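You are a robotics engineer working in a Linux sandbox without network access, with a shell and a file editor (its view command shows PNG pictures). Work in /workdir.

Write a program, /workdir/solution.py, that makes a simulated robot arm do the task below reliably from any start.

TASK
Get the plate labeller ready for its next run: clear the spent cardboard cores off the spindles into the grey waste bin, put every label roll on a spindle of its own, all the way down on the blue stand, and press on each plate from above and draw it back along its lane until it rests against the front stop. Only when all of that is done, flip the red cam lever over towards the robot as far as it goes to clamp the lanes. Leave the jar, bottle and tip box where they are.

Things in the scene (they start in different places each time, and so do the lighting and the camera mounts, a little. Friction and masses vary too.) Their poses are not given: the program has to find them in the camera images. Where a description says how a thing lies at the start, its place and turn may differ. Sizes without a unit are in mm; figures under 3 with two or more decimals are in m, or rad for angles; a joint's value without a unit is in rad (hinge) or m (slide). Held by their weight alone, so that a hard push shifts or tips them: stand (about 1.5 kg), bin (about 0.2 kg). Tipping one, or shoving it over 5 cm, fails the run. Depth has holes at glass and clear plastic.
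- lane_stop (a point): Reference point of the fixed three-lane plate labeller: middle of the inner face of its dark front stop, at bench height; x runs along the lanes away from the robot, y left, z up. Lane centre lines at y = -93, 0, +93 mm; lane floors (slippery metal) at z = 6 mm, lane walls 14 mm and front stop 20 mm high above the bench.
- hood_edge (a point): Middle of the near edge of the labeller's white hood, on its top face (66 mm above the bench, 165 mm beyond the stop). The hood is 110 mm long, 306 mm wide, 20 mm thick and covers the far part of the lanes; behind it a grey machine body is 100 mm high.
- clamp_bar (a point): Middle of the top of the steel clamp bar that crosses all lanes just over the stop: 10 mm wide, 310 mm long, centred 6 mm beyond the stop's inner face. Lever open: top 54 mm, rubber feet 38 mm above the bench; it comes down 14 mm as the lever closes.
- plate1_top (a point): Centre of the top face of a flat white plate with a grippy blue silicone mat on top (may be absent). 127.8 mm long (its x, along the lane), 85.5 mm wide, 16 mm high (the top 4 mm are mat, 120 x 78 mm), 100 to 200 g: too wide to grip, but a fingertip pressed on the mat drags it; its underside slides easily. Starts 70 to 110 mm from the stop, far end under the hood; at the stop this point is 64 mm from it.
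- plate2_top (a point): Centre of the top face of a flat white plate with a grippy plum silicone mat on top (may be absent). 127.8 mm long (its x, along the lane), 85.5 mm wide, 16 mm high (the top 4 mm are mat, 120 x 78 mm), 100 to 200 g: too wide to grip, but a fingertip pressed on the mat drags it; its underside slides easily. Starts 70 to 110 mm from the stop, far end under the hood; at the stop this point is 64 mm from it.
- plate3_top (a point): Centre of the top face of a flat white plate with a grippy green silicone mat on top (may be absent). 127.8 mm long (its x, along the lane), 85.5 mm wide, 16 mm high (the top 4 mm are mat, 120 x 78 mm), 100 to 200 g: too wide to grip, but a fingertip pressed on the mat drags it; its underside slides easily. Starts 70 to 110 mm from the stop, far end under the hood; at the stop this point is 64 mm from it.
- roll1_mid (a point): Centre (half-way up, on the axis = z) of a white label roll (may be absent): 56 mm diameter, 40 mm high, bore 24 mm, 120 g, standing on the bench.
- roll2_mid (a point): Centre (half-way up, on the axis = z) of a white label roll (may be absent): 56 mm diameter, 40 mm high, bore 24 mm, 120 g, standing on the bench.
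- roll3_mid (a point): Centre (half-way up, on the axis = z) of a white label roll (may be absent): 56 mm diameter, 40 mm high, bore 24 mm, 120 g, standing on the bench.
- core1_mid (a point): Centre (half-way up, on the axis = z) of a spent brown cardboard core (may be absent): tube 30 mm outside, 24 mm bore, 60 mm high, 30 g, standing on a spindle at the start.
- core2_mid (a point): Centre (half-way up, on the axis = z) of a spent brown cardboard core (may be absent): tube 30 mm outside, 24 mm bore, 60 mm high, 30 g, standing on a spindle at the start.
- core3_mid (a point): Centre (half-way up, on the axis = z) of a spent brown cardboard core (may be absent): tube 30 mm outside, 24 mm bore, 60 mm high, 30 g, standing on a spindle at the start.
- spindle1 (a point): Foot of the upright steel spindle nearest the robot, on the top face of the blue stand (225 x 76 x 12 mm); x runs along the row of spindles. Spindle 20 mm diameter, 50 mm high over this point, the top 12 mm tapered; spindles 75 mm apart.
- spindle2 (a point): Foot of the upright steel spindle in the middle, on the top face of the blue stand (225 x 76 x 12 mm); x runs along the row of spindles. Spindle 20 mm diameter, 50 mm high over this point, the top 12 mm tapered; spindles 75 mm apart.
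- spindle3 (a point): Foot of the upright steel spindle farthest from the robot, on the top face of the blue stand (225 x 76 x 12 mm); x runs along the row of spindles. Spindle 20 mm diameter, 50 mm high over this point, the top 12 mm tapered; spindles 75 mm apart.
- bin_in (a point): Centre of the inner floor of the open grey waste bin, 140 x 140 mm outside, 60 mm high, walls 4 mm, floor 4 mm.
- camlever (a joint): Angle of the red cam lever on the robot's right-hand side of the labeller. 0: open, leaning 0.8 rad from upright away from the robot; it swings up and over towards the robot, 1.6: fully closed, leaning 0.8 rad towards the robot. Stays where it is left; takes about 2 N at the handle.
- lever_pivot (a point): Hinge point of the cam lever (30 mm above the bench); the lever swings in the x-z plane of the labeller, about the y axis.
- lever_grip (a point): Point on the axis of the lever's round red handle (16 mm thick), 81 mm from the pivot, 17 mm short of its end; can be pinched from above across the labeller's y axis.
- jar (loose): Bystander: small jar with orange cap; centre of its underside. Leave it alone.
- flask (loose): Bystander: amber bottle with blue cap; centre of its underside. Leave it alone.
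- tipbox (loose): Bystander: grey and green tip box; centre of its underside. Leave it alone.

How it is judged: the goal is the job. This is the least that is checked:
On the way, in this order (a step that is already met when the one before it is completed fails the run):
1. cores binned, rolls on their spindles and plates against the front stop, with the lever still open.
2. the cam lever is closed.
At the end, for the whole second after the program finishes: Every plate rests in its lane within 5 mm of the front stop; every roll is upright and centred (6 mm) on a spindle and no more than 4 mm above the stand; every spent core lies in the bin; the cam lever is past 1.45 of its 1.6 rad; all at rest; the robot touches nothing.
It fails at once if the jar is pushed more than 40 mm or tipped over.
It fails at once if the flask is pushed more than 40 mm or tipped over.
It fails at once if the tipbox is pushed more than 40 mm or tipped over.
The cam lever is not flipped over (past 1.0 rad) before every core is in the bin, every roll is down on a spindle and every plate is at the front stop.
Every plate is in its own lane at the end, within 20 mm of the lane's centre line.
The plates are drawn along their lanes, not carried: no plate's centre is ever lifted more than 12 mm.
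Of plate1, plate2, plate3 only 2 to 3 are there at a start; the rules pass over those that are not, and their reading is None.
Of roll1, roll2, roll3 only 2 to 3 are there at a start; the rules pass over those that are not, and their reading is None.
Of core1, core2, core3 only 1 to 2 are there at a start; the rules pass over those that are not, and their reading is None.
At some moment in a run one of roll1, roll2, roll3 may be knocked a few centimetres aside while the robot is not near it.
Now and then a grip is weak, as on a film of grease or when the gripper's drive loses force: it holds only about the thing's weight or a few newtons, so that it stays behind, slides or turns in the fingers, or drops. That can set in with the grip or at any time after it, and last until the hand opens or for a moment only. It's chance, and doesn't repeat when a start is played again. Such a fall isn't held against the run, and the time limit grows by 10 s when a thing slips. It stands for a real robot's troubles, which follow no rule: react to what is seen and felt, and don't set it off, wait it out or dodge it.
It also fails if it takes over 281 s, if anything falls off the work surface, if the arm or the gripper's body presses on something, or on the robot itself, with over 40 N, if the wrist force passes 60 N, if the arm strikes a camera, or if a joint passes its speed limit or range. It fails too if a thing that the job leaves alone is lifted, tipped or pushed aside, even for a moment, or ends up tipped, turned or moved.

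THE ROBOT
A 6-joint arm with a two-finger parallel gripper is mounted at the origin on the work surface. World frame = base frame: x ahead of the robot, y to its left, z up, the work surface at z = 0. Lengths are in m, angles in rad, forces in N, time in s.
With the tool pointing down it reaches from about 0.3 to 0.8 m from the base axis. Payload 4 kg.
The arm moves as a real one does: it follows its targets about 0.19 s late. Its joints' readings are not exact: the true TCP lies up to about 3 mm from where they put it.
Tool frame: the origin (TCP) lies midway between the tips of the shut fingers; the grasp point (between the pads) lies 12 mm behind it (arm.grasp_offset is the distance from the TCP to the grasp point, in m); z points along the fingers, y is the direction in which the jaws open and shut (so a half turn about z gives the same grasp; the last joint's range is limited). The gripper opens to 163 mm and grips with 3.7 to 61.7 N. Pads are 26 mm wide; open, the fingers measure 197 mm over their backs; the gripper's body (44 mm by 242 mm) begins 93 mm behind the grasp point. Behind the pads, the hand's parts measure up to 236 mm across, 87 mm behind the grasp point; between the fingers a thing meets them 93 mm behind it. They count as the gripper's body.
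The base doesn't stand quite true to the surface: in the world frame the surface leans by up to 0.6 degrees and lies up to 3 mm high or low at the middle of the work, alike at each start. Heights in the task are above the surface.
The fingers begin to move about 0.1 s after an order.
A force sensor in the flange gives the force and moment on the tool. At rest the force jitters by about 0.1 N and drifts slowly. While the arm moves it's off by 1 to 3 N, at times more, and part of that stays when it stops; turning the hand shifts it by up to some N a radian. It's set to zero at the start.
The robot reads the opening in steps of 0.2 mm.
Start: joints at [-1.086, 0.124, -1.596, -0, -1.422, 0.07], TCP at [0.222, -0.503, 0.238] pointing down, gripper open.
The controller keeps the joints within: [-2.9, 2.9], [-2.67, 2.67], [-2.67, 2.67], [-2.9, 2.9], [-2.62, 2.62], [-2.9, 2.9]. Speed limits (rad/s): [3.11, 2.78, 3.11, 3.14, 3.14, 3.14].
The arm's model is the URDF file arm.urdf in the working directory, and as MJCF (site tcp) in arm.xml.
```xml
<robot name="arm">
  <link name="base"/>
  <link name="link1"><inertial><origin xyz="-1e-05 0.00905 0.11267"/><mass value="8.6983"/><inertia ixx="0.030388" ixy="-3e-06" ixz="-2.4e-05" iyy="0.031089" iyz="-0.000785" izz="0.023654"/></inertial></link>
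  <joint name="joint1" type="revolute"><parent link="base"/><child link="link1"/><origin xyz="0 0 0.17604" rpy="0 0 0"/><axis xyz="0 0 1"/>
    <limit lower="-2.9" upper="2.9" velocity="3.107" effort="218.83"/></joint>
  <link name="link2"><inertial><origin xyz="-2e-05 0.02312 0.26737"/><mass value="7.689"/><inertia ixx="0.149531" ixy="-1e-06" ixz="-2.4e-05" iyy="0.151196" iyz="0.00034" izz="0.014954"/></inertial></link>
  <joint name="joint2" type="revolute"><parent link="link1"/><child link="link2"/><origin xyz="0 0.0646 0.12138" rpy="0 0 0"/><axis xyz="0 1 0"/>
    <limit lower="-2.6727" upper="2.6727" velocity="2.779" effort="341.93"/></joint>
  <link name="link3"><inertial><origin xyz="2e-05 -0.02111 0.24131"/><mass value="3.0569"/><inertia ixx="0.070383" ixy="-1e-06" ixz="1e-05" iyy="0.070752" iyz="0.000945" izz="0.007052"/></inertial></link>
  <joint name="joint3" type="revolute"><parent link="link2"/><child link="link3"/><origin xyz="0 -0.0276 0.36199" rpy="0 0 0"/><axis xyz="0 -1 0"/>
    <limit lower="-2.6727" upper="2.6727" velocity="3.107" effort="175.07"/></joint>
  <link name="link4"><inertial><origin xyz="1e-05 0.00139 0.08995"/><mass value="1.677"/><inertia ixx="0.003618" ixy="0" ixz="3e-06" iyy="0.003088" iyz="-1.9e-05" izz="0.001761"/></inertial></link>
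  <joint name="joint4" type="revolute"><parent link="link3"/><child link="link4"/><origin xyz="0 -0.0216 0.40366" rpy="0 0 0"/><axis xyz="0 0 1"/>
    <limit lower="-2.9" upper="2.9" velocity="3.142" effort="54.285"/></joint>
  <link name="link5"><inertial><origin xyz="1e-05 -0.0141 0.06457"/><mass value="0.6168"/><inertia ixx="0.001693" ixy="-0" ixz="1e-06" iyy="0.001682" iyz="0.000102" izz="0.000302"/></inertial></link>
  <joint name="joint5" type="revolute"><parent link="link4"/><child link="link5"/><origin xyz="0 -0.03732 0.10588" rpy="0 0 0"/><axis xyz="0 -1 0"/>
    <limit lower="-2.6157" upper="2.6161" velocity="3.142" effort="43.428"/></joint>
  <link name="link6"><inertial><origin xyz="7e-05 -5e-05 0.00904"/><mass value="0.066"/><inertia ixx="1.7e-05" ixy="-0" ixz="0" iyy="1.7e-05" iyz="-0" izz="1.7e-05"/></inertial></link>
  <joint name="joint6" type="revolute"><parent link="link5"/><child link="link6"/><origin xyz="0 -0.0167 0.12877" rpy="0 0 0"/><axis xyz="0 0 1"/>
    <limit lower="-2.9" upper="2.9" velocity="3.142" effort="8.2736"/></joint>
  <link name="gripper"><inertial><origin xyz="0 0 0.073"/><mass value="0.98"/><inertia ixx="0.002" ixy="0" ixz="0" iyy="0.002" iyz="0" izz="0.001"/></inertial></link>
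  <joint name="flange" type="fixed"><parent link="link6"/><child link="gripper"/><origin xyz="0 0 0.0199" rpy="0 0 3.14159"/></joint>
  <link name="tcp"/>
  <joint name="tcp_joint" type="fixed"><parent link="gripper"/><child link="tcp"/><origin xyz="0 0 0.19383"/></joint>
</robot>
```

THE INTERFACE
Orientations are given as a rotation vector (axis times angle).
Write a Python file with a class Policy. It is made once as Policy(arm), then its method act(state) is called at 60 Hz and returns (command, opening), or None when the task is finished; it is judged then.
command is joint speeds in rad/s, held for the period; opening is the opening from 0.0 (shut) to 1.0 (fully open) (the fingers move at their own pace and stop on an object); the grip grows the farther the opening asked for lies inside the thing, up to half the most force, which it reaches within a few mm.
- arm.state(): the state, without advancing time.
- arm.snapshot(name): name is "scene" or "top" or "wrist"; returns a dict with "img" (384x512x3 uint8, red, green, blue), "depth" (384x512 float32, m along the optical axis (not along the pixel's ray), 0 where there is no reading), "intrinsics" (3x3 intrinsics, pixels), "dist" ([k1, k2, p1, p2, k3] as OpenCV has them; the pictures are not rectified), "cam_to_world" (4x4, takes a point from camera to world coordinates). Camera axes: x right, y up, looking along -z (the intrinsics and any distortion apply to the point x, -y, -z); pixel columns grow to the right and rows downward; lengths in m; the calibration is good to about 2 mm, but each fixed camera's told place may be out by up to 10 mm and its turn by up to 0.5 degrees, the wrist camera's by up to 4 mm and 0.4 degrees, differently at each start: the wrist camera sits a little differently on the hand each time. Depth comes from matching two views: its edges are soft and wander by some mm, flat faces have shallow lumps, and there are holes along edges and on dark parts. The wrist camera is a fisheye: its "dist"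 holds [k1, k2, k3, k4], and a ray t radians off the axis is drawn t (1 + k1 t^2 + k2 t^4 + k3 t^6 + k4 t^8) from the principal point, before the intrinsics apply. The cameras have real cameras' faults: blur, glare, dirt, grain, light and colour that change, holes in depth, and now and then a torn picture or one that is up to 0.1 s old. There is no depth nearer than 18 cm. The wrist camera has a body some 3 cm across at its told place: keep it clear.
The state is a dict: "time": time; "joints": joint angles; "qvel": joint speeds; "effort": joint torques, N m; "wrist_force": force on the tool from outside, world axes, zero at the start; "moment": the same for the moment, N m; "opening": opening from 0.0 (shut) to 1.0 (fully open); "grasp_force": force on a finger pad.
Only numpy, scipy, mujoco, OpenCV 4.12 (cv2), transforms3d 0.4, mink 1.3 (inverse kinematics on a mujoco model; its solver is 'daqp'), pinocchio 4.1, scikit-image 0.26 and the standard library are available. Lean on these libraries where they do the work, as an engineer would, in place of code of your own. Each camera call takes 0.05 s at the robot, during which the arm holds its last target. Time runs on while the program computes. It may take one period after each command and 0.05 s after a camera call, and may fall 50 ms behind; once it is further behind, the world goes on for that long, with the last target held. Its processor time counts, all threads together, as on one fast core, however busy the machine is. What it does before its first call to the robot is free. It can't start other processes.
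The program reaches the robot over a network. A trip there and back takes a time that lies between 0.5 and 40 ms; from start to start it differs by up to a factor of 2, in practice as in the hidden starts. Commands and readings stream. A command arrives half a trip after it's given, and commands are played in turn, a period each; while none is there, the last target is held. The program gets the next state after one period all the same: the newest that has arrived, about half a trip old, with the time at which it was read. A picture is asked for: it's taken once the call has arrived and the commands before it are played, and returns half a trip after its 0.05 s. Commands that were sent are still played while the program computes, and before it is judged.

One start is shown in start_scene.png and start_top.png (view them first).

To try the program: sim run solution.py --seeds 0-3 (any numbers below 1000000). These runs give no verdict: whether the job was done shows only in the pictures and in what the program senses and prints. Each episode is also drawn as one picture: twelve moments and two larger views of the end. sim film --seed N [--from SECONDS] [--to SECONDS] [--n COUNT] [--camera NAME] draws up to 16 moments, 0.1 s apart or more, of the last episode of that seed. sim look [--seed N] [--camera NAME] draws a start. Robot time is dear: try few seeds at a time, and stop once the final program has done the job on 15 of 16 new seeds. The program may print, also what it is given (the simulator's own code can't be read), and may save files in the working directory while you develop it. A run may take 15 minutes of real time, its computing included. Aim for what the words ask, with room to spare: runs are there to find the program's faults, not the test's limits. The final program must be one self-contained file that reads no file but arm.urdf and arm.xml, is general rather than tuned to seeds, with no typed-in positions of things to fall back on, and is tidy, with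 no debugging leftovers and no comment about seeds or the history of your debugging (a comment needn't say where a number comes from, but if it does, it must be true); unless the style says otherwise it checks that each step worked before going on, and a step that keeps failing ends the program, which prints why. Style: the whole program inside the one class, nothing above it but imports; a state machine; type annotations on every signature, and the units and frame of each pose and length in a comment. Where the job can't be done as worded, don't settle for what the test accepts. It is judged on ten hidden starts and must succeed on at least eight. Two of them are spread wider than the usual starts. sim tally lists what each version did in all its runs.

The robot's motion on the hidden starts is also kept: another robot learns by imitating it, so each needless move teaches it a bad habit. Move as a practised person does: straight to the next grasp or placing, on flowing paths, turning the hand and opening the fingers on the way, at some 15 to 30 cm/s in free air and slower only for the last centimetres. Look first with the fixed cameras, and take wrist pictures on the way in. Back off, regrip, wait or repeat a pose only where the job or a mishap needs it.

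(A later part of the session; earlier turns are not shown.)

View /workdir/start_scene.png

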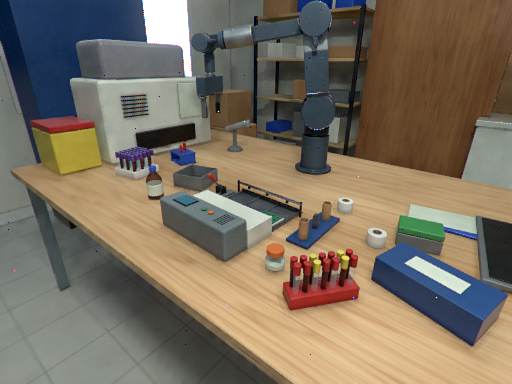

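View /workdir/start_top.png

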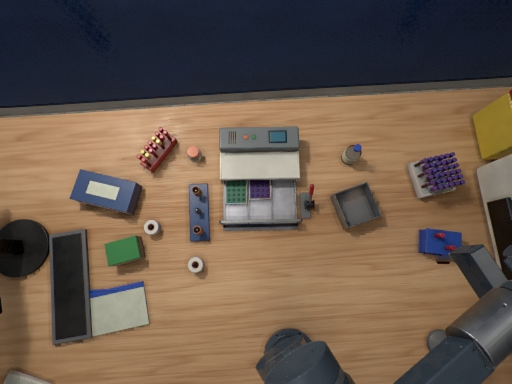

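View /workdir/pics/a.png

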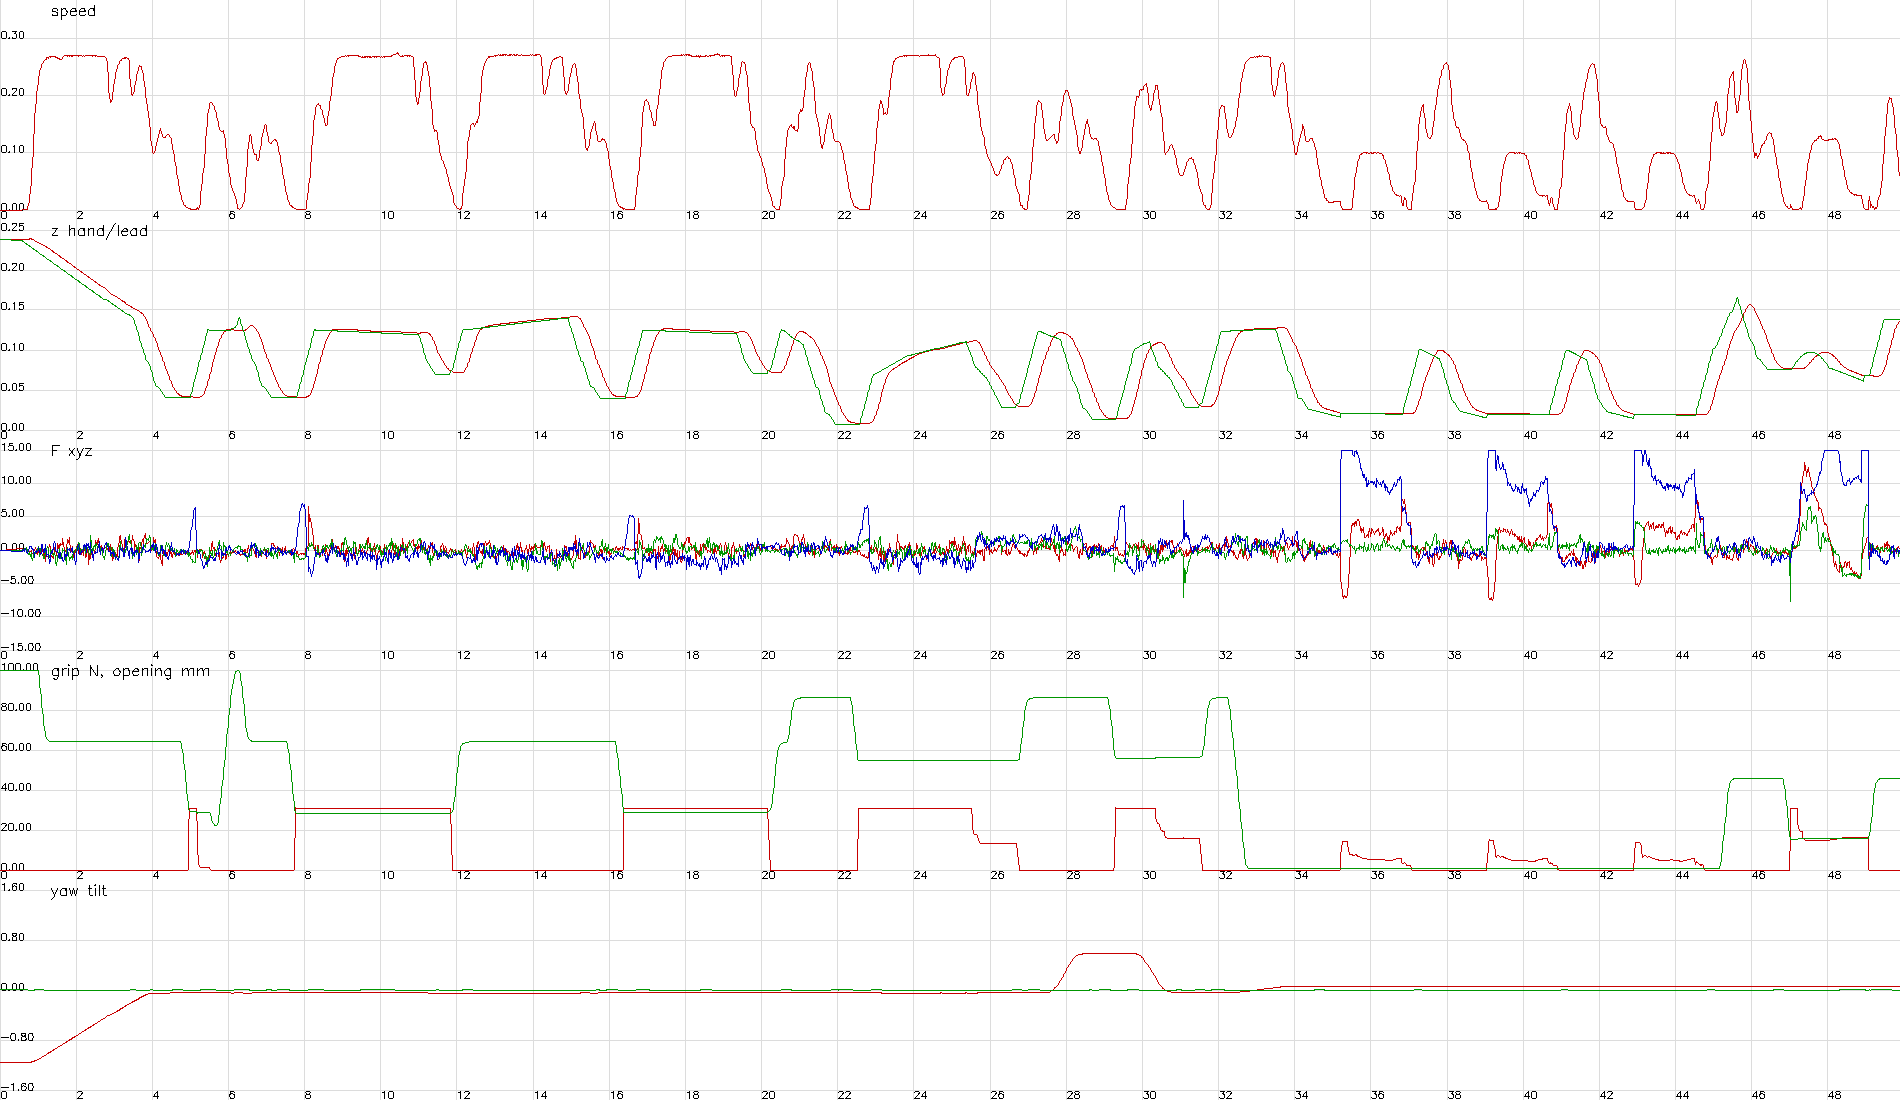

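```bash
cd /workdir && mv data/r* old/ && time sim run dev/drop.py --seeds 16-18; ls data
```

```text
seed 16: stopped at 40.40 s: the force at the wrist passed 60 N (40.4 s, 0.55 s of it while the program computed)
  peaks (forces smoothed over 0.04 s; joint_speed as a share of its limit): {'wrist_N': 60.32, 'joint_speed': 0.44}
  printed:
    data/r9998702
    6.7 DROP core [0.5466 0.1171 0.1405]
    6.9 s: lost hold of a core
    17.5 DROP roll [ 0.3514 -0.2371  0.0763]
    17.6 s: lost hold of a roll
    22.4 DROP roll [0.4458 0.1909 0.1059]
    22.6 s: lost hold of a roll
    32.2 DROP roll [0.4613 0.2316 0.1006]
    32.4 s: lost hold of a roll
    35.6 DROP roll [0.3748 0.3752 0.0469]
    35.9 s: lost hold of a roll
    39.8 DROP roll [0.4635 0.2943 0.0818]
    40.0 s: lost hold of a roll
    Stopped in state 'mount roll': lost hold of a roll, 5 times
seed 17: ran (39.14 s, 0.29 s of it while the program computed)
  peaks (forces smoothed over 0.04 s; joint_speed as a share of its limit): {'wrist_N': 28.09, 'joint_speed': 0.22}
  printed:
    data/r2481
    20.2 DROP roll [0.5189 0.2263 0.0859]
    20.4 s: lost hold of a roll
    data/r2481 lean -0.802 ['roll', 'roll', None] 1 plates left {}
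seed 18: ran (45.4 s, 0.65 s of it while the program computed)
  peaks (forces smoothed over 0.04 s; joint_speed as a share of its limit): {'wrist_N': 28.01, 'joint_speed': 0.29}
  printed:
    data/r2012
    8.0 DROP core [ 0.5339 -0.0973  0.1561]
    8.2 s: lost hold of a core
    16.5 DROP core [ 0.5245 -0.2908  0.1495]
    16.6 s: lost hold of a core
    22.9 DROP roll [0.4201 0.3177 0.1111]
    23.1 s: lost hold of a roll
    data/r2012 lean -0.805 ['roll', 'roll', None] 1 plates left {}
seed 16 drawn, picture: /workdir/pics/film_31_16.png
seed 17 drawn, picture: /workdir/pics/film_31_17.png
seed 18 drawn, picture: /workdir/pics/film_31_18.png
3 run
p1.pkl
r2012.pkl
r2012.txt
r2481.pkl
r2481.txt
r9998702.pkl
r9998702.txt
s0.pkl
s1.pkl
s2.pkl
s3.pkl
s4.pkl
s5.pkl
s6.pkl
s7.pkl

real	2m31.411s
user	0m0.049s
sys	0m0.023s
```

```bash
cd /workdir && grep -v "match\|gap" data/r9998702.txt | cut -c1-190; cat dev/tab.py; python dev/tab.py data/r9998702.pkl 2 39.0 40.5; grep -v "match\|gap" data/r2012.txt | cut -c1-170 | head -70
```

```bash
cd /workdir && sim film --seed 16 --from 39.2 --to 40.4 --n 8 --camera wrist
```

```text
0.00 == _survey [] [] {} 0.0
0.00   shot 0 wrist hand [ 0.2216 -0.5033  0.2382 -1.156 ] drift [0. 0. 0. 0.]
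0.00   shot 1 top hand [ 0.2216 -0.5033  0.2382 -1.156 ] drift [0. 0. 0. 0.]
0.00 == _pull_core [None, 'core', None] [('roll', [0.325, -0.31]), ('roll', [0.367, 0.367]), ('roll', [0.564, 0.423])] {0.093: 0.076, -0.093: 0.0965} 0.5718502727151055
2.95   shot 2 top hand [ 0.4264  0.0209  0.1739 -0.4014] drift [0. 0. 0. 0.]
2.95      fit [ 0.5294  0.2823  0.0409 -0.0278  0.    ] 0.034 [0.016 0.    0.064 0.01 ]
3.52   shot 3 wrist hand [ 0.4769  0.1495  0.1584 -0.216 ] drift [0.0046 0.0106 0.0013 0.0143]
4.11   shot 4 wrist hand [ 0.5313  0.2713  0.1387 -0.0605] drift [0.0031 0.0061 0.0032 0.0062]
4.38   shot 5 wrist hand [ 0.5398  0.2856  0.1117 -0.0468] drift [0.0014 0.0012 0.0037 0.0005]
5.74 == _bin_core [None, None, None] [('roll', [0.336, -0.303]), ('roll', [0.378, 0.374]), ('roll', [0.575, 0.43])] {0.093: 0.076, -0.093: 0.0965} 0.5718502727151055
6.72 DROP
6.94 FAILED lost hold of a core
6.94 == _search [None, None, None] [('roll', [0.336, -0.303]), ('roll', [0.378, 0.374]), ('roll', [0.575, 0.43])] {0.093: 0.076, -0.093: 0.0965} 0.5718502727151055
7.44   shot 6 wrist hand [ 0.5494 -0.0318  0.1504 -0.0517] drift [0.0005 0.0012 0.0005 0.0009]
7.44      fallen True core [0.5771 0.0396] [0.5713 0.0296 0.0018 0.1954] lean 0.19 base 0.008
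7.44      find core None
7.44 == _pick [None, None, None] [('roll', [0.336, -0.303]), ('roll', [0.378, 0.374]), ('roll', [0.575, 0.43]), ('core', [0.571, 0.03])] {0.093: 0.076, -0.093: 0.0965} 0.5718502727151055
7.44      fit [ 0.5713  0.0296  0.0382 -0.0508  0.    ] 0.03 [0.016 0.    0.06  0.01 ]
7.58   shot 7 wrist hand [ 0.5498 -0.0329  0.1502 -0.0494] drift [0.0001 0.0002 0.0002 0.0005]
7.58      fallen True core [0.5713 0.0296] [0.562  0.0472 0.0021 1.714 ] lean 0.42 base 0.005
7.58      fit [ 0.562   0.0472  0.0367 -0.0508  0.    ] 0.03 [0.016 0.    0.06  0.01 ]
8.18   shot 8 wrist hand [ 0.5611  0.0319  0.1342 -0.0494] drift [0.001  0.0066 0.003  0.001 ]
8.18      fallen True core [0.562  0.0472] [ 0.5405  0.0771  0.0028 -1.1009] lean -1.56 base 0.000
8.18      fit [ 0.5405  0.0771  0.0143 -1.1009  0.    ] 0.03 [0.016 0.    0.06  0.01 ]
9.36   shot 9 wrist hand [ 0.5439  0.0719  0.1135 -1.0204] drift [0.0018 0.0031 0.002  0.0312]
9.36      fallen True core [0.5405 0.0771] [0.5414 0.0762 0.0029 1.9954] lean -1.57 base 0.000
9.62   shot 10 wrist hand [ 0.5429  0.0756  0.0853 -1.0985] drift [0.0002 0.0005 0.0056 0.0043]
9.62      fallen True core [0.5414 0.0762] [ 0.5421  0.0744  0.003  -1.1732] lean -1.55 base 0.000
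10.81 == _bin_core [None, None, None] [('roll', [0.336, -0.303]), ('roll', [0.378, 0.374]), ('roll', [0.575, 0.43])] {0.093: 0.076, -0.093: 0.0965} 0.5718502727151055
12.64   shot 11 wrist hand [ 0.5397 -0.309   0.1574 -1.1748] drift [0.0001 0.0109 0.0009 0.    ]
13.68   shot 12 top hand [ 0.5369 -0.4435  0.0769 -1.1699] drift [0. 0. 0. 0.]
14.03   shot 13 wrist hand [ 0.5358 -0.4434  0.0751 -1.1705] drift [0.0009 0.0006 0.0004 0.0001]
14.03      inbin 0.4573804573804574
14.03 == _pick [None, None, None] [('roll', [0.336, -0.303]), ('roll', [0.378, 0.374]), ('roll', [0.575, 0.43])] {0.093: 0.076, -0.093: 0.0965} 0.5718502727151055
14.03      fit [ 0.3358 -0.3031  0.011  -0.0508  0.    ] 0.056 [0.016 0.    0.086 0.01 ]
14.82   shot 14 wrist hand [ 0.4525 -0.3851  0.1249 -0.6911] drift [0.0111 0.0085 0.0005 0.0481]
15.37   shot 15 wrist hand [ 0.3508 -0.3136  0.1121 -0.1293] drift [0.0068 0.0052 0.0022 0.0293]
15.63   shot 16 wrist hand [ 0.3396 -0.3062  0.0837 -0.057 ] drift [0.0004 0.0002 0.0056 0.0034]
16.80 == _mount_roll [None, None, None] [('roll', [0.378, 0.374]), ('roll', [0.575, 0.43])] {0.093: 0.076, -0.093: 0.0965} 0.5718502727151055
17.47 DROP
17.63 FAILED lost hold of a roll
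17.63 == _search [None, None, None] [('roll', [0.378, 0.374]), ('roll', [0.575, 0.43])] {0.093: 0.076, -0.093: 0.0965} 0.5718502727151055
18.25   shot 17 wrist hand [ 0.3801 -0.1029  0.1138 -0.0528] drift [0.0004 0.0004 0.0016 0.0003]
18.25      fallen True roll [ 0.3823 -0.181 ] [ 0.366  -0.1866  0.0008 -1.2797] lean 0.00 base 0.000
18.25      find roll None
18.25 == _pick [None, None, None] [('roll', [0.378, 0.374]), ('roll', [0.575, 0.43]), ('roll', [0.366, -0.187])] {0.093: 0.076, -0.093: 0.0965} 0.5718502727151055
18.25      fit [ 0.366  -0.1866  0.011  -0.0528  0.    ] 0.056 [0.016 0.    0.086 0.01 ]
18.53   shot 18 wrist hand [ 0.3789 -0.1014  0.1146 -0.0522] drift [0.0001 0.     0.     0.    ]
19.07   shot 19 wrist hand [ 0.3697 -0.1693  0.1081 -0.0534] drift [0.0009 0.0068 0.0025 0.0016]
19.33   shot 20 wrist hand [ 0.3692 -0.1847  0.0809 -0.0525] drift [0.0002 0.0004 0.0053 0.0007]
20.52 == _mount_roll [None, None, None] [('roll', [0.378, 0.374]), ('roll', [0.575, 0.43])] {0.093: 0.076, -0.093: 0.0965} 0.5718502727151055
21.69   shot 21 top hand [ 0.4097  0.0158  0.0928 -0.0562] drift [0. 0. 0. 0.]
21.69      fit [ 0.4653  0.2928  0.0266 -0.0528  0.    ] 0.056 [0.016 0.    0.086 0.01 ]
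21.69      fit [ 0.5402  0.2888  0.0266 -0.0528  0.    ] 0.056 [0.016 0.    0.086 0.01 ]
21.69      fit [ 0.6151  0.2849  0.0266 -0.0528  0.    ] 0.056 [0.016 0.    0.086 0.01 ]
22.34   shot 22 wrist hand [ 0.4422  0.1735  0.1047 -0.0557] drift [0.0022 0.0105 0.0008 0.0001]
22.41 DROP
22.59 FAILED lost hold of a roll
22.59 == _search [None, None, None] [('roll', [0.378, 0.374]), ('roll', [0.575, 0.43])] {0.093: 0.076, -0.093: 0.0965} 0.5718502727151055
23.11   shot 23 wrist hand [ 0.4648  0.2907  0.113  -0.0538] drift [0.0002 0.0005 0.0009 0.0001]
23.11      fallen True roll [0.4629 0.2446] [ 0.4537  0.2373  0.0036 -1.6426] lean 0.32 base 0.000
23.11      find roll None
23.11 == _pick [None, None, None] [('roll', [0.378, 0.374]), ('roll', [0.575, 0.43]), ('roll', [0.454, 0.237])] {0.093: 0.076, -0.093: 0.0965} 0.5718502727151055
23.11      fit [ 0.4537  0.2373  0.0213 -0.0516  0.    ] 0.056 [0.0147 0.6283 0.086  0.01  ]
23.29   shot 24 wrist hand [ 0.4652  0.2919  0.1148 -0.0536] drift [0.     0.0002 0.0002 0.0002]
23.29      fallen False roll [0.4537 0.2373] [ 0.4537  0.2373  0.0036 -0.0516] lean -0.32 base 0.000
24.07   shot 25 wrist hand [0.4558 0.2476 0.1191 0.4963] drift [0.0019 0.0043 0.0015 0.0311]
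24.07      fallen True roll [0.4537 0.2373] [ 0.4542  0.238   0.0034 -1.6126] lean 0.31 base 0.000
24.34   shot 26 wrist hand [0.4556 0.2411 0.0936 0.5728] drift [0.0003 0.0005 0.0055 0.0033]
24.34      fallen True roll [0.4542 0.238 ] [ 0.4541  0.2378  0.0036 -1.6464] lean 0.32 base 0.000
25.49 == _set_down [None, None, None] [('roll', [0.378, 0.374]), ('roll', [0.575, 0.43])] {0.093: 0.076, -0.093: 0.0965} 0.5718502727151055
28.34 == _search [None, None, None] [('roll', [0.378, 0.374]), ('roll', [0.575, 0.43])] {0.093: 0.076, -0.093: 0.0965} 0.5718502727151055
29.27   shot 27 wrist hand [0.454  0.1749 0.1126 0.5768] drift [0.0001 0.     0.0017 0.    ]
29.27      fallen True roll [0.4617 0.1863] [0.4559 0.1809 0.0032 1.8415] lean 0.00 base 0.000
29.27      find roll None
29.27 == _pick [None, None, None] [('roll', [0.378, 0.374]), ('roll', [0.575, 0.43]), ('roll', [0.456, 0.181])] {0.093: 0.076, -0.093: 0.0965} 0.5718502727151055
29.27      fit [ 0.4559  0.1809  0.0133 -0.0521  0.    ] 0.056 [0.016 0.    0.086 0.01 ]
29.27   shot 28 wrist hand [0.454  0.1749 0.1126 0.5768] drift [0.0001 0.     0.0017 0.    ]
30.18   shot 29 wrist hand [0.4576 0.1786 0.111  0.0275] drift [0.0025 0.0023 0.0016 0.0313]
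30.44   shot 30 wrist hand [ 0.4593  0.1809  0.0842 -0.0484] drift [0.0005 0.0003 0.0057 0.0031]
31.62 == _mount_roll [None, None, None] [('roll', [0.378, 0.374]), ('roll', [0.575, 0.43])] {0.093: 0.076, -0.093: 0.0965} 0.5718502727151055
31.62      fit [ 0.4638  0.2927  0.0273 -0.0521  0.    ] 0.056 [0.016 0.    0.086 0.01 ]
31.62      fit [ 0.5387  0.2888  0.0273 -0.0521  0.    ] 0.056 [0.016 0.    0.086 0.01 ]
31.62      fit [ 0.6136  0.2849  0.0273 -0.0521  0.    ] 0.056 [0.016 0.    0.086 0.01 ]
32.02   shot 31 wrist hand [ 0.4576  0.1933  0.073  -0.0549] drift [0.0005 0.0046 0.0067 0.0004]
32.25 DROP
32.43 FAILED lost hold of a roll
32.43 == _search [None, None, None] [('roll', [0.378, 0.374]), ('roll', [0.575, 0.43])] {0.093: 0.076, -0.093: 0.0965} 0.5718502727151055
33.03   shot 32 wrist hand [ 0.4652  0.2931  0.1127 -0.0528] drift [0.0006 0.0006 0.0032 0.0001]
33.03      fallen True roll [0.4646 0.1624] [0.4592 0.1567 0.0034 1.0983] lean 0.00 base 0.000
33.03      find roll None
33.03 == _pick [None, None, None] [('roll', [0.378, 0.374]), ('roll', [0.575, 0.43]), ('roll', [0.459, 0.157])] {0.093: 0.076, -0.093: 0.0965} 0.5718502727151055
33.03      fit [ 0.3778  0.3736  0.0135 -0.0541  0.    ] 0.056 [0.016 0.    0.086 0.01 ]
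33.33   shot 33 wrist hand [ 0.4626  0.2955  0.1158 -0.0542] drift [0.0009 0.0015 0.0001 0.0008]
33.90   shot 34 wrist hand [ 0.3883  0.3663  0.1111 -0.05  ] drift [0.0046 0.005  0.0016 0.0009]
34.17   shot 35 wrist hand [ 0.3784  0.3754  0.0823 -0.0537] drift [0.0002 0.0002 0.0055 0.0009]
35.33 == _mount_roll [None, None, None] [('roll', [0.575, 0.43]), ('roll', [0.459, 0.157])] {0.093: 0.076, -0.093: 0.0965} 0.5718502727151055
35.33      fit [ 0.4639  0.2928  0.0273 -0.0541  0.    ] 0.056 [0.016 0.    0.086 0.01 ]
35.33      fit [ 0.5388  0.2887  0.0273 -0.0541  0.    ] 0.056 [0.016 0.    0.086 0.01 ]
35.33      fit [ 0.6137  0.2847  0.0273 -0.0541  0.    ] 0.056 [0.016 0.    0.086 0.01 ]
35.58 DROP
35.75   shot 36 wrist hand [ 0.3867  0.3678  0.076  -0.0463] drift [0.0041 0.0037 0.0063 0.0007]
35.87 FAILED lost hold of a roll
35.87 == _search [None, None, None] [('roll', [0.575, 0.43]), ('roll', [0.459, 0.157])] {0.093: 0.076, -0.093: 0.0965} 0.5718502727151055
36.37   shot 37 wrist hand [ 0.456   0.3013  0.1155 -0.054 ] drift [0.0007 0.0012 0.0001 0.0004]
36.37      fallen True roll [0.398  0.3623] [0.3926 0.3672 0.0039 1.8461] lean 0.00 base 0.000
36.37      find roll None
36.37 == _pick [None, None, None] [('roll', [0.575, 0.43]), ('roll', [0.459, 0.157]), ('roll', [0.393, 0.367])] {0.093: 0.076, -0.093: 0.0965} 0.5718502727151055
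36.37      fit [ 0.3926  0.3672  0.0139 -0.054   0.    ] 0.056 [0.016 0.    0.086 0.01 ]
36.68   shot 38 wrist hand [ 0.4569  0.2995  0.1152 -0.0524] drift [0. 0. 0. 0.]
37.23   shot 39 wrist hand [ 0.4061  0.3571  0.1114 -0.052 ] drift [0.0042 0.0055 0.0014 0.0011]
37.51   shot 40 wrist hand [ 0.3959  0.3671  0.082  -0.0542] drift [0.0002 0.0003 0.0053 0.0007]
38.67 == _mount_roll [None, None, None] [('roll', [0.575, 0.43]), ('roll', [0.459, 0.157])] {0.093: 0.076, -0.093: 0.0965} 0.5718502727151055
38.67      fit [ 0.4638  0.2929  0.0274 -0.054   0.    ] 0.056 [0.016 0.    0.086 0.01 ]
38.67      fit [ 0.5387  0.2888  0.0274 -0.054   0.    ] 0.056 [0.016 0.    0.086 0.01 ]
38.67      fit [ 0.6136  0.2848  0.0274 -0.054   0.    ] 0.056 [0.016 0.    0.086 0.01 ]
39.04   shot 41 wrist hand [ 0.3978  0.3643  0.0695 -0.0475] drift [0.0025 0.002  0.0074 0.0012]
39.81 DROP
39.99 FAILED lost hold of a roll
from u import *
import sys
d=load(sys.argv[1]); L=d['log']; a=list(map(float,sys.argv[3:])); k=int(sys.argv[2])
for t0,t1 in zip(a[::2],a[1::2]):
    print()
    for l in [l for l in L if t0<l[0]['time']<t1][::k]:
        print('%.2f'%l[0]['time'],'lead',(l[1][:3]*1e3).round(1),'hand',(l[2][:3]*1e3).round(2),'F',(l[0]['wrist_force']-l[5]).round(1),'g %.1f o %.1f'%(l[0]['grasp_force'],l[0]['opening']*163))

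0.00 == _survey [] [] {} 0.0
0.00   shot 0 wrist hand [ 0.2216 -0.5033  0.2382 -1.156 ] drift [0. 0. 0. 0.]
0.00   shot 1 top hand [ 0.2216 -0.5033  0.2382 -1.156 ] drift [0. 0. 0. 0.]
0.00 == _pull_core [None, 'core', None] [('roll', [0.347, -0.265]), ('roll', [0.496, 0.245])] {0.093: 0.1055, -0.093: 0.112} 0.7034780924183761
3.23   shot 2 top hand [ 0.4086  0.089   0.1693 -0.3299] drift [0. 0. 0. 0.]
3.23      fit [0.4938 0.3571 0.0373 0.0409 0.    ] 0.034 [0.016 0.    0.064 0.01 ]
3.80   shot 3 wrist hand [ 0.4504  0.2208  0.1544 -0.1459] drift [0.0039 0.0108 0.0013 0.0142]
4.35   shot 4 wrist hand [ 0.4919  0.3398  0.1381 -0.0017] drift [0.0024 0.0065 0.0028 0.0061]
4.62   shot 5 wrist hand [0.4983 0.3547 0.1119 0.0114] drift [0.0012 0.0013 0.0038 0.0004]
5.98 == _bin_core [None, None, None] [('roll', [0.35, -0.266]), ('roll', [0.5, 0.244])] {0.093: 0.1055, -0.093: 0.112} 0.7034780924183761
8.02 DROP
8.23 FAILED lost hold of a core
8.23 == _search [None, None, None] [('roll', [0.35, -0.266]), ('roll', [0.5, 0.244])] {0.093: 0.1055, -0.093: 0.112} 0.7034780924183761
8.75   shot 6 wrist hand [ 0.5464 -0.2464  0.162   0.0065] drift [0.0001 0.001  0.0001 0.0008]
8.75      fallen False core [0.4586 0.177 ] [0.4586 0.177  0.     0.    ] lean 0.00 base 0.000
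8.75      fallen True core [ 0.4835 -0.1836] [ 0.4828 -0.1816  0.0009  0.1957] lean -1.54 base 0.006
8.75      find core None
8.75 == _pick [None, None, None] [('roll', [0.35, -0.266]), ('roll', [0.5, 0.244]), ('core', [0.483, -0.182])] {0.093: 0.1055, -0.093: 0.112} 0.7034780924183761
8.75      fit [ 0.4828 -0.1816  0.0187  0.1957  0.    ] 0.03 [0.0038 0.     0.044  0.001 ]
8.75      fit [ 0.4828 -0.1816  0.0187  0.1957  0.    ] 0.06 [-0.0119 -1.5708  0.09   -0.0148]
9.15   shot 7 wrist hand [ 0.5473 -0.2482  0.1624  0.0097] drift [0.     0.0001 0.     0.0008]
9.15      fallen True core [ 0.4828 -0.1816] [ 0.4793 -0.1825  0.0012 -3.0294] lean 1.54 base 0.004
10.13   shot 8 wrist hand [ 0.4791 -0.1833  0.0748  0.111 ] drift [0.0001 0.0003 0.0017 0.0002]
10.13      fallen True core [ 0.4793 -0.1825] [ 0.4774 -0.1814  0.0013 -3.031 ] lean 1.53 base 0.005
10.20   shot 9 wrist hand [ 0.4793 -0.1831  0.0737  0.1113] drift [0.0002 0.0003 0.0019 0.0004]
10.20      fallen True core [ 0.4774 -0.1814] [ 0.4796 -0.1822  0.0013 -2.9737] lean -1.57 base 0.005
15.47 == _bin_core [None, None, None] [('roll', [0.35, -0.266]), ('roll', [0.5, 0.244])] {0.093: 0.1055, -0.093: 0.112} 0.7034780924183761
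16.42   shot 10 wrist hand [ 0.5185 -0.2748  0.1501  0.1741] drift [0.0035 0.0095 0.0005 0.0002]
16.48 DROP
16.65 FAILED lost hold of a core
16.65 == _search [None, None, None] [('roll', [0.35, -0.266]), ('roll', [0.5, 0.244])] {0.093: 0.1055, -0.093: 0.112} 0.7034780924183761
17.38   shot 11 wrist hand [ 0.5619 -0.4084  0.1257  0.1469] drift [0.     0.0004 0.     0.0003]
17.38      find core None
17.38 == _pick [None, None, None] [('roll', [0.35, -0.266]), ('roll', [0.5, 0.244])] {0.093: 0.1055, -0.093: 0.112} 0.7034780924183761
17.38      fit [ 0.3504 -0.2657  0.0102  0.0075  0.    ] 0.056 [0.016 0.    0.086 0.01 ]
18.20   shot 12 wrist hand [ 0.466  -0.3477  0.1185  0.0803] drift [0.0093 0.0061 0.0004 0.0062]
18.76   shot 13 wrist hand [ 0.3628 -0.2769  0.1081  0.0131] drift [0.0055 0.0039 0.002  0.0034]
19.02   shot 14 wrist hand [ 0.3524 -0.2693  0.0806  0.006 ] drift [0.0001 0.     0.0052 0.    ]
20.21 == _mount_roll [None, None, None] [('roll', [0.5, 0.244])] {0.093: 0.1055, -0.093: 0.112} 0.7034780924183761
21.91   shot 15 top hand [0.3901 0.0738 0.0947 0.003 ] drift [0. 0. 0. 0.]
21.91      fit [0.4223 0.3552 0.0273 0.0075 0.    ] 0.056 [0.016 0.    0.086 0.01 ]
21.91      fit [0.4973 0.3558 0.0273 0.0075 0.    ] 0.056 [0.016 0.    0.086 0.01 ]
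21.91      fit [0.5723 0.3564 0.0273 0.0075 0.    ] 0.056 [0.016 0.    0.086 0.01 ]
22.56   shot 16 wrist hand [0.4097 0.2338 0.1057 0.0034] drift [0.0013 0.0107 0.0007 0.0001]
22.93 DROP
23.09 FAILED lost hold of a roll
23.09 == _search [None, None, None] [('roll', [0.5, 0.244])] {0.093: 0.1055, -0.093: 0.112} 0.7034780924183761
23.73   shot 17 wrist hand [0.4234 0.3559 0.1131 0.0094] drift [0.0005 0.0006 0.0032 0.0001]
23.73      find roll None
23.73 == _pick ['roll', None, None] [('roll', [0.5, 0.244])] {0.093: 0.1055, -0.093: 0.112} 0.7034780924183761
23.73      fit [0.4996 0.2436 0.0139 0.0083 0.    ] 0.056 [0.016 0.    0.086 0.01 ]
24.09   shot 18 wrist hand [0.4266 0.3499 0.1155 0.0159] drift [0.0024 0.0029 0.     0.0011]
24.09      fit [0.4463 0.1741 0.0137 0.0083 0.    ] 0.056 [0.016 0.    0.086 0.01 ]
24.88   shot 19 wrist hand [0.4509 0.1896 0.111  0.0054] drift [0.0013 0.0067 0.0018 0.0007]
25.14   shot 20 wrist hand [0.4484 0.1759 0.0834 0.008 ] drift [0.0002 0.0003 0.0053 0.0008]
26.31 == _mount_roll ['roll', None, None] [] {0.093: 0.1055, -0.093: 0.112} 0.7034780924183761
26.31      fit [0.4956 0.3553 0.0275 0.0083 0.    ] 0.056 [0.016 0.    0.086 0.01 ]
26.31      fit [0.5706 0.356  0.0275 0.0083 0.    ] 0.056 [0.016 0.    0.086 0.01 ]
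26.96   shot 21 wrist hand [0.4686 0.2403 0.0911 0.0046] drift [0.0024 0.0097 0.0025 0.0004]
28.42   shot 22 top hand [0.4953 0.3549 0.0332 0.0085] drift [0. 0. 0. 0.]
29.00   shot 23 wrist hand [0.4948 0.3546 0.0648 0.0085] drift [0.0009 0.0007 0.0079 0.    ]
29.00 == _draw_plate ['roll', 'roll', None] [] {0.093: 0.1055, -0.093: 0.112} 0.7034780924183761
29.00      fit [ 0.5889  0.0256  0.0239 -0.0766  0.    ] 0.0 [0.016 0.    0.03  0.01 ]
30.13   shot 24 wrist hand [ 0.5484  0.1632  0.13   -0.0405] drift [0.003  0.0105 0.0001 0.0027]
30.68   shot 25 wrist hand [ 0.5799  0.0414  0.1264 -0.0747] drift [0.0018 0.0069 0.0021 0.0025]
30.95   shot 26 wrist hand [ 0.5863  0.0276  0.0989 -0.0761] drift [0.     0.0003 0.0053 0.0005]
34.45   shot 27 wrist hand [ 0.4736  0.0321  0.0391 -0.0866] drift [0.0007 0.0001 0.0063 0.    ]
34.45 == _draw_plate ['roll', 'roll', None] [] {-0.093: 0.106} 0.7034780924183761
34.45      fit [ 0.573  -0.1597  0.0238 -0.0795  0.    ] 0.0 [0.016 0.    0.03  0.01 ]
39.05   shot 28 wrist hand [ 0.4549 -0.1502  0.0374 -0.0783] drift [0.0003 0.0001 0.0057 0.    ]
```

```text
picture: /workdir/pics/part_4_16.png
```

View /workdir/pics/part_4_16.png

View /workdir/pics/film_31_18.png

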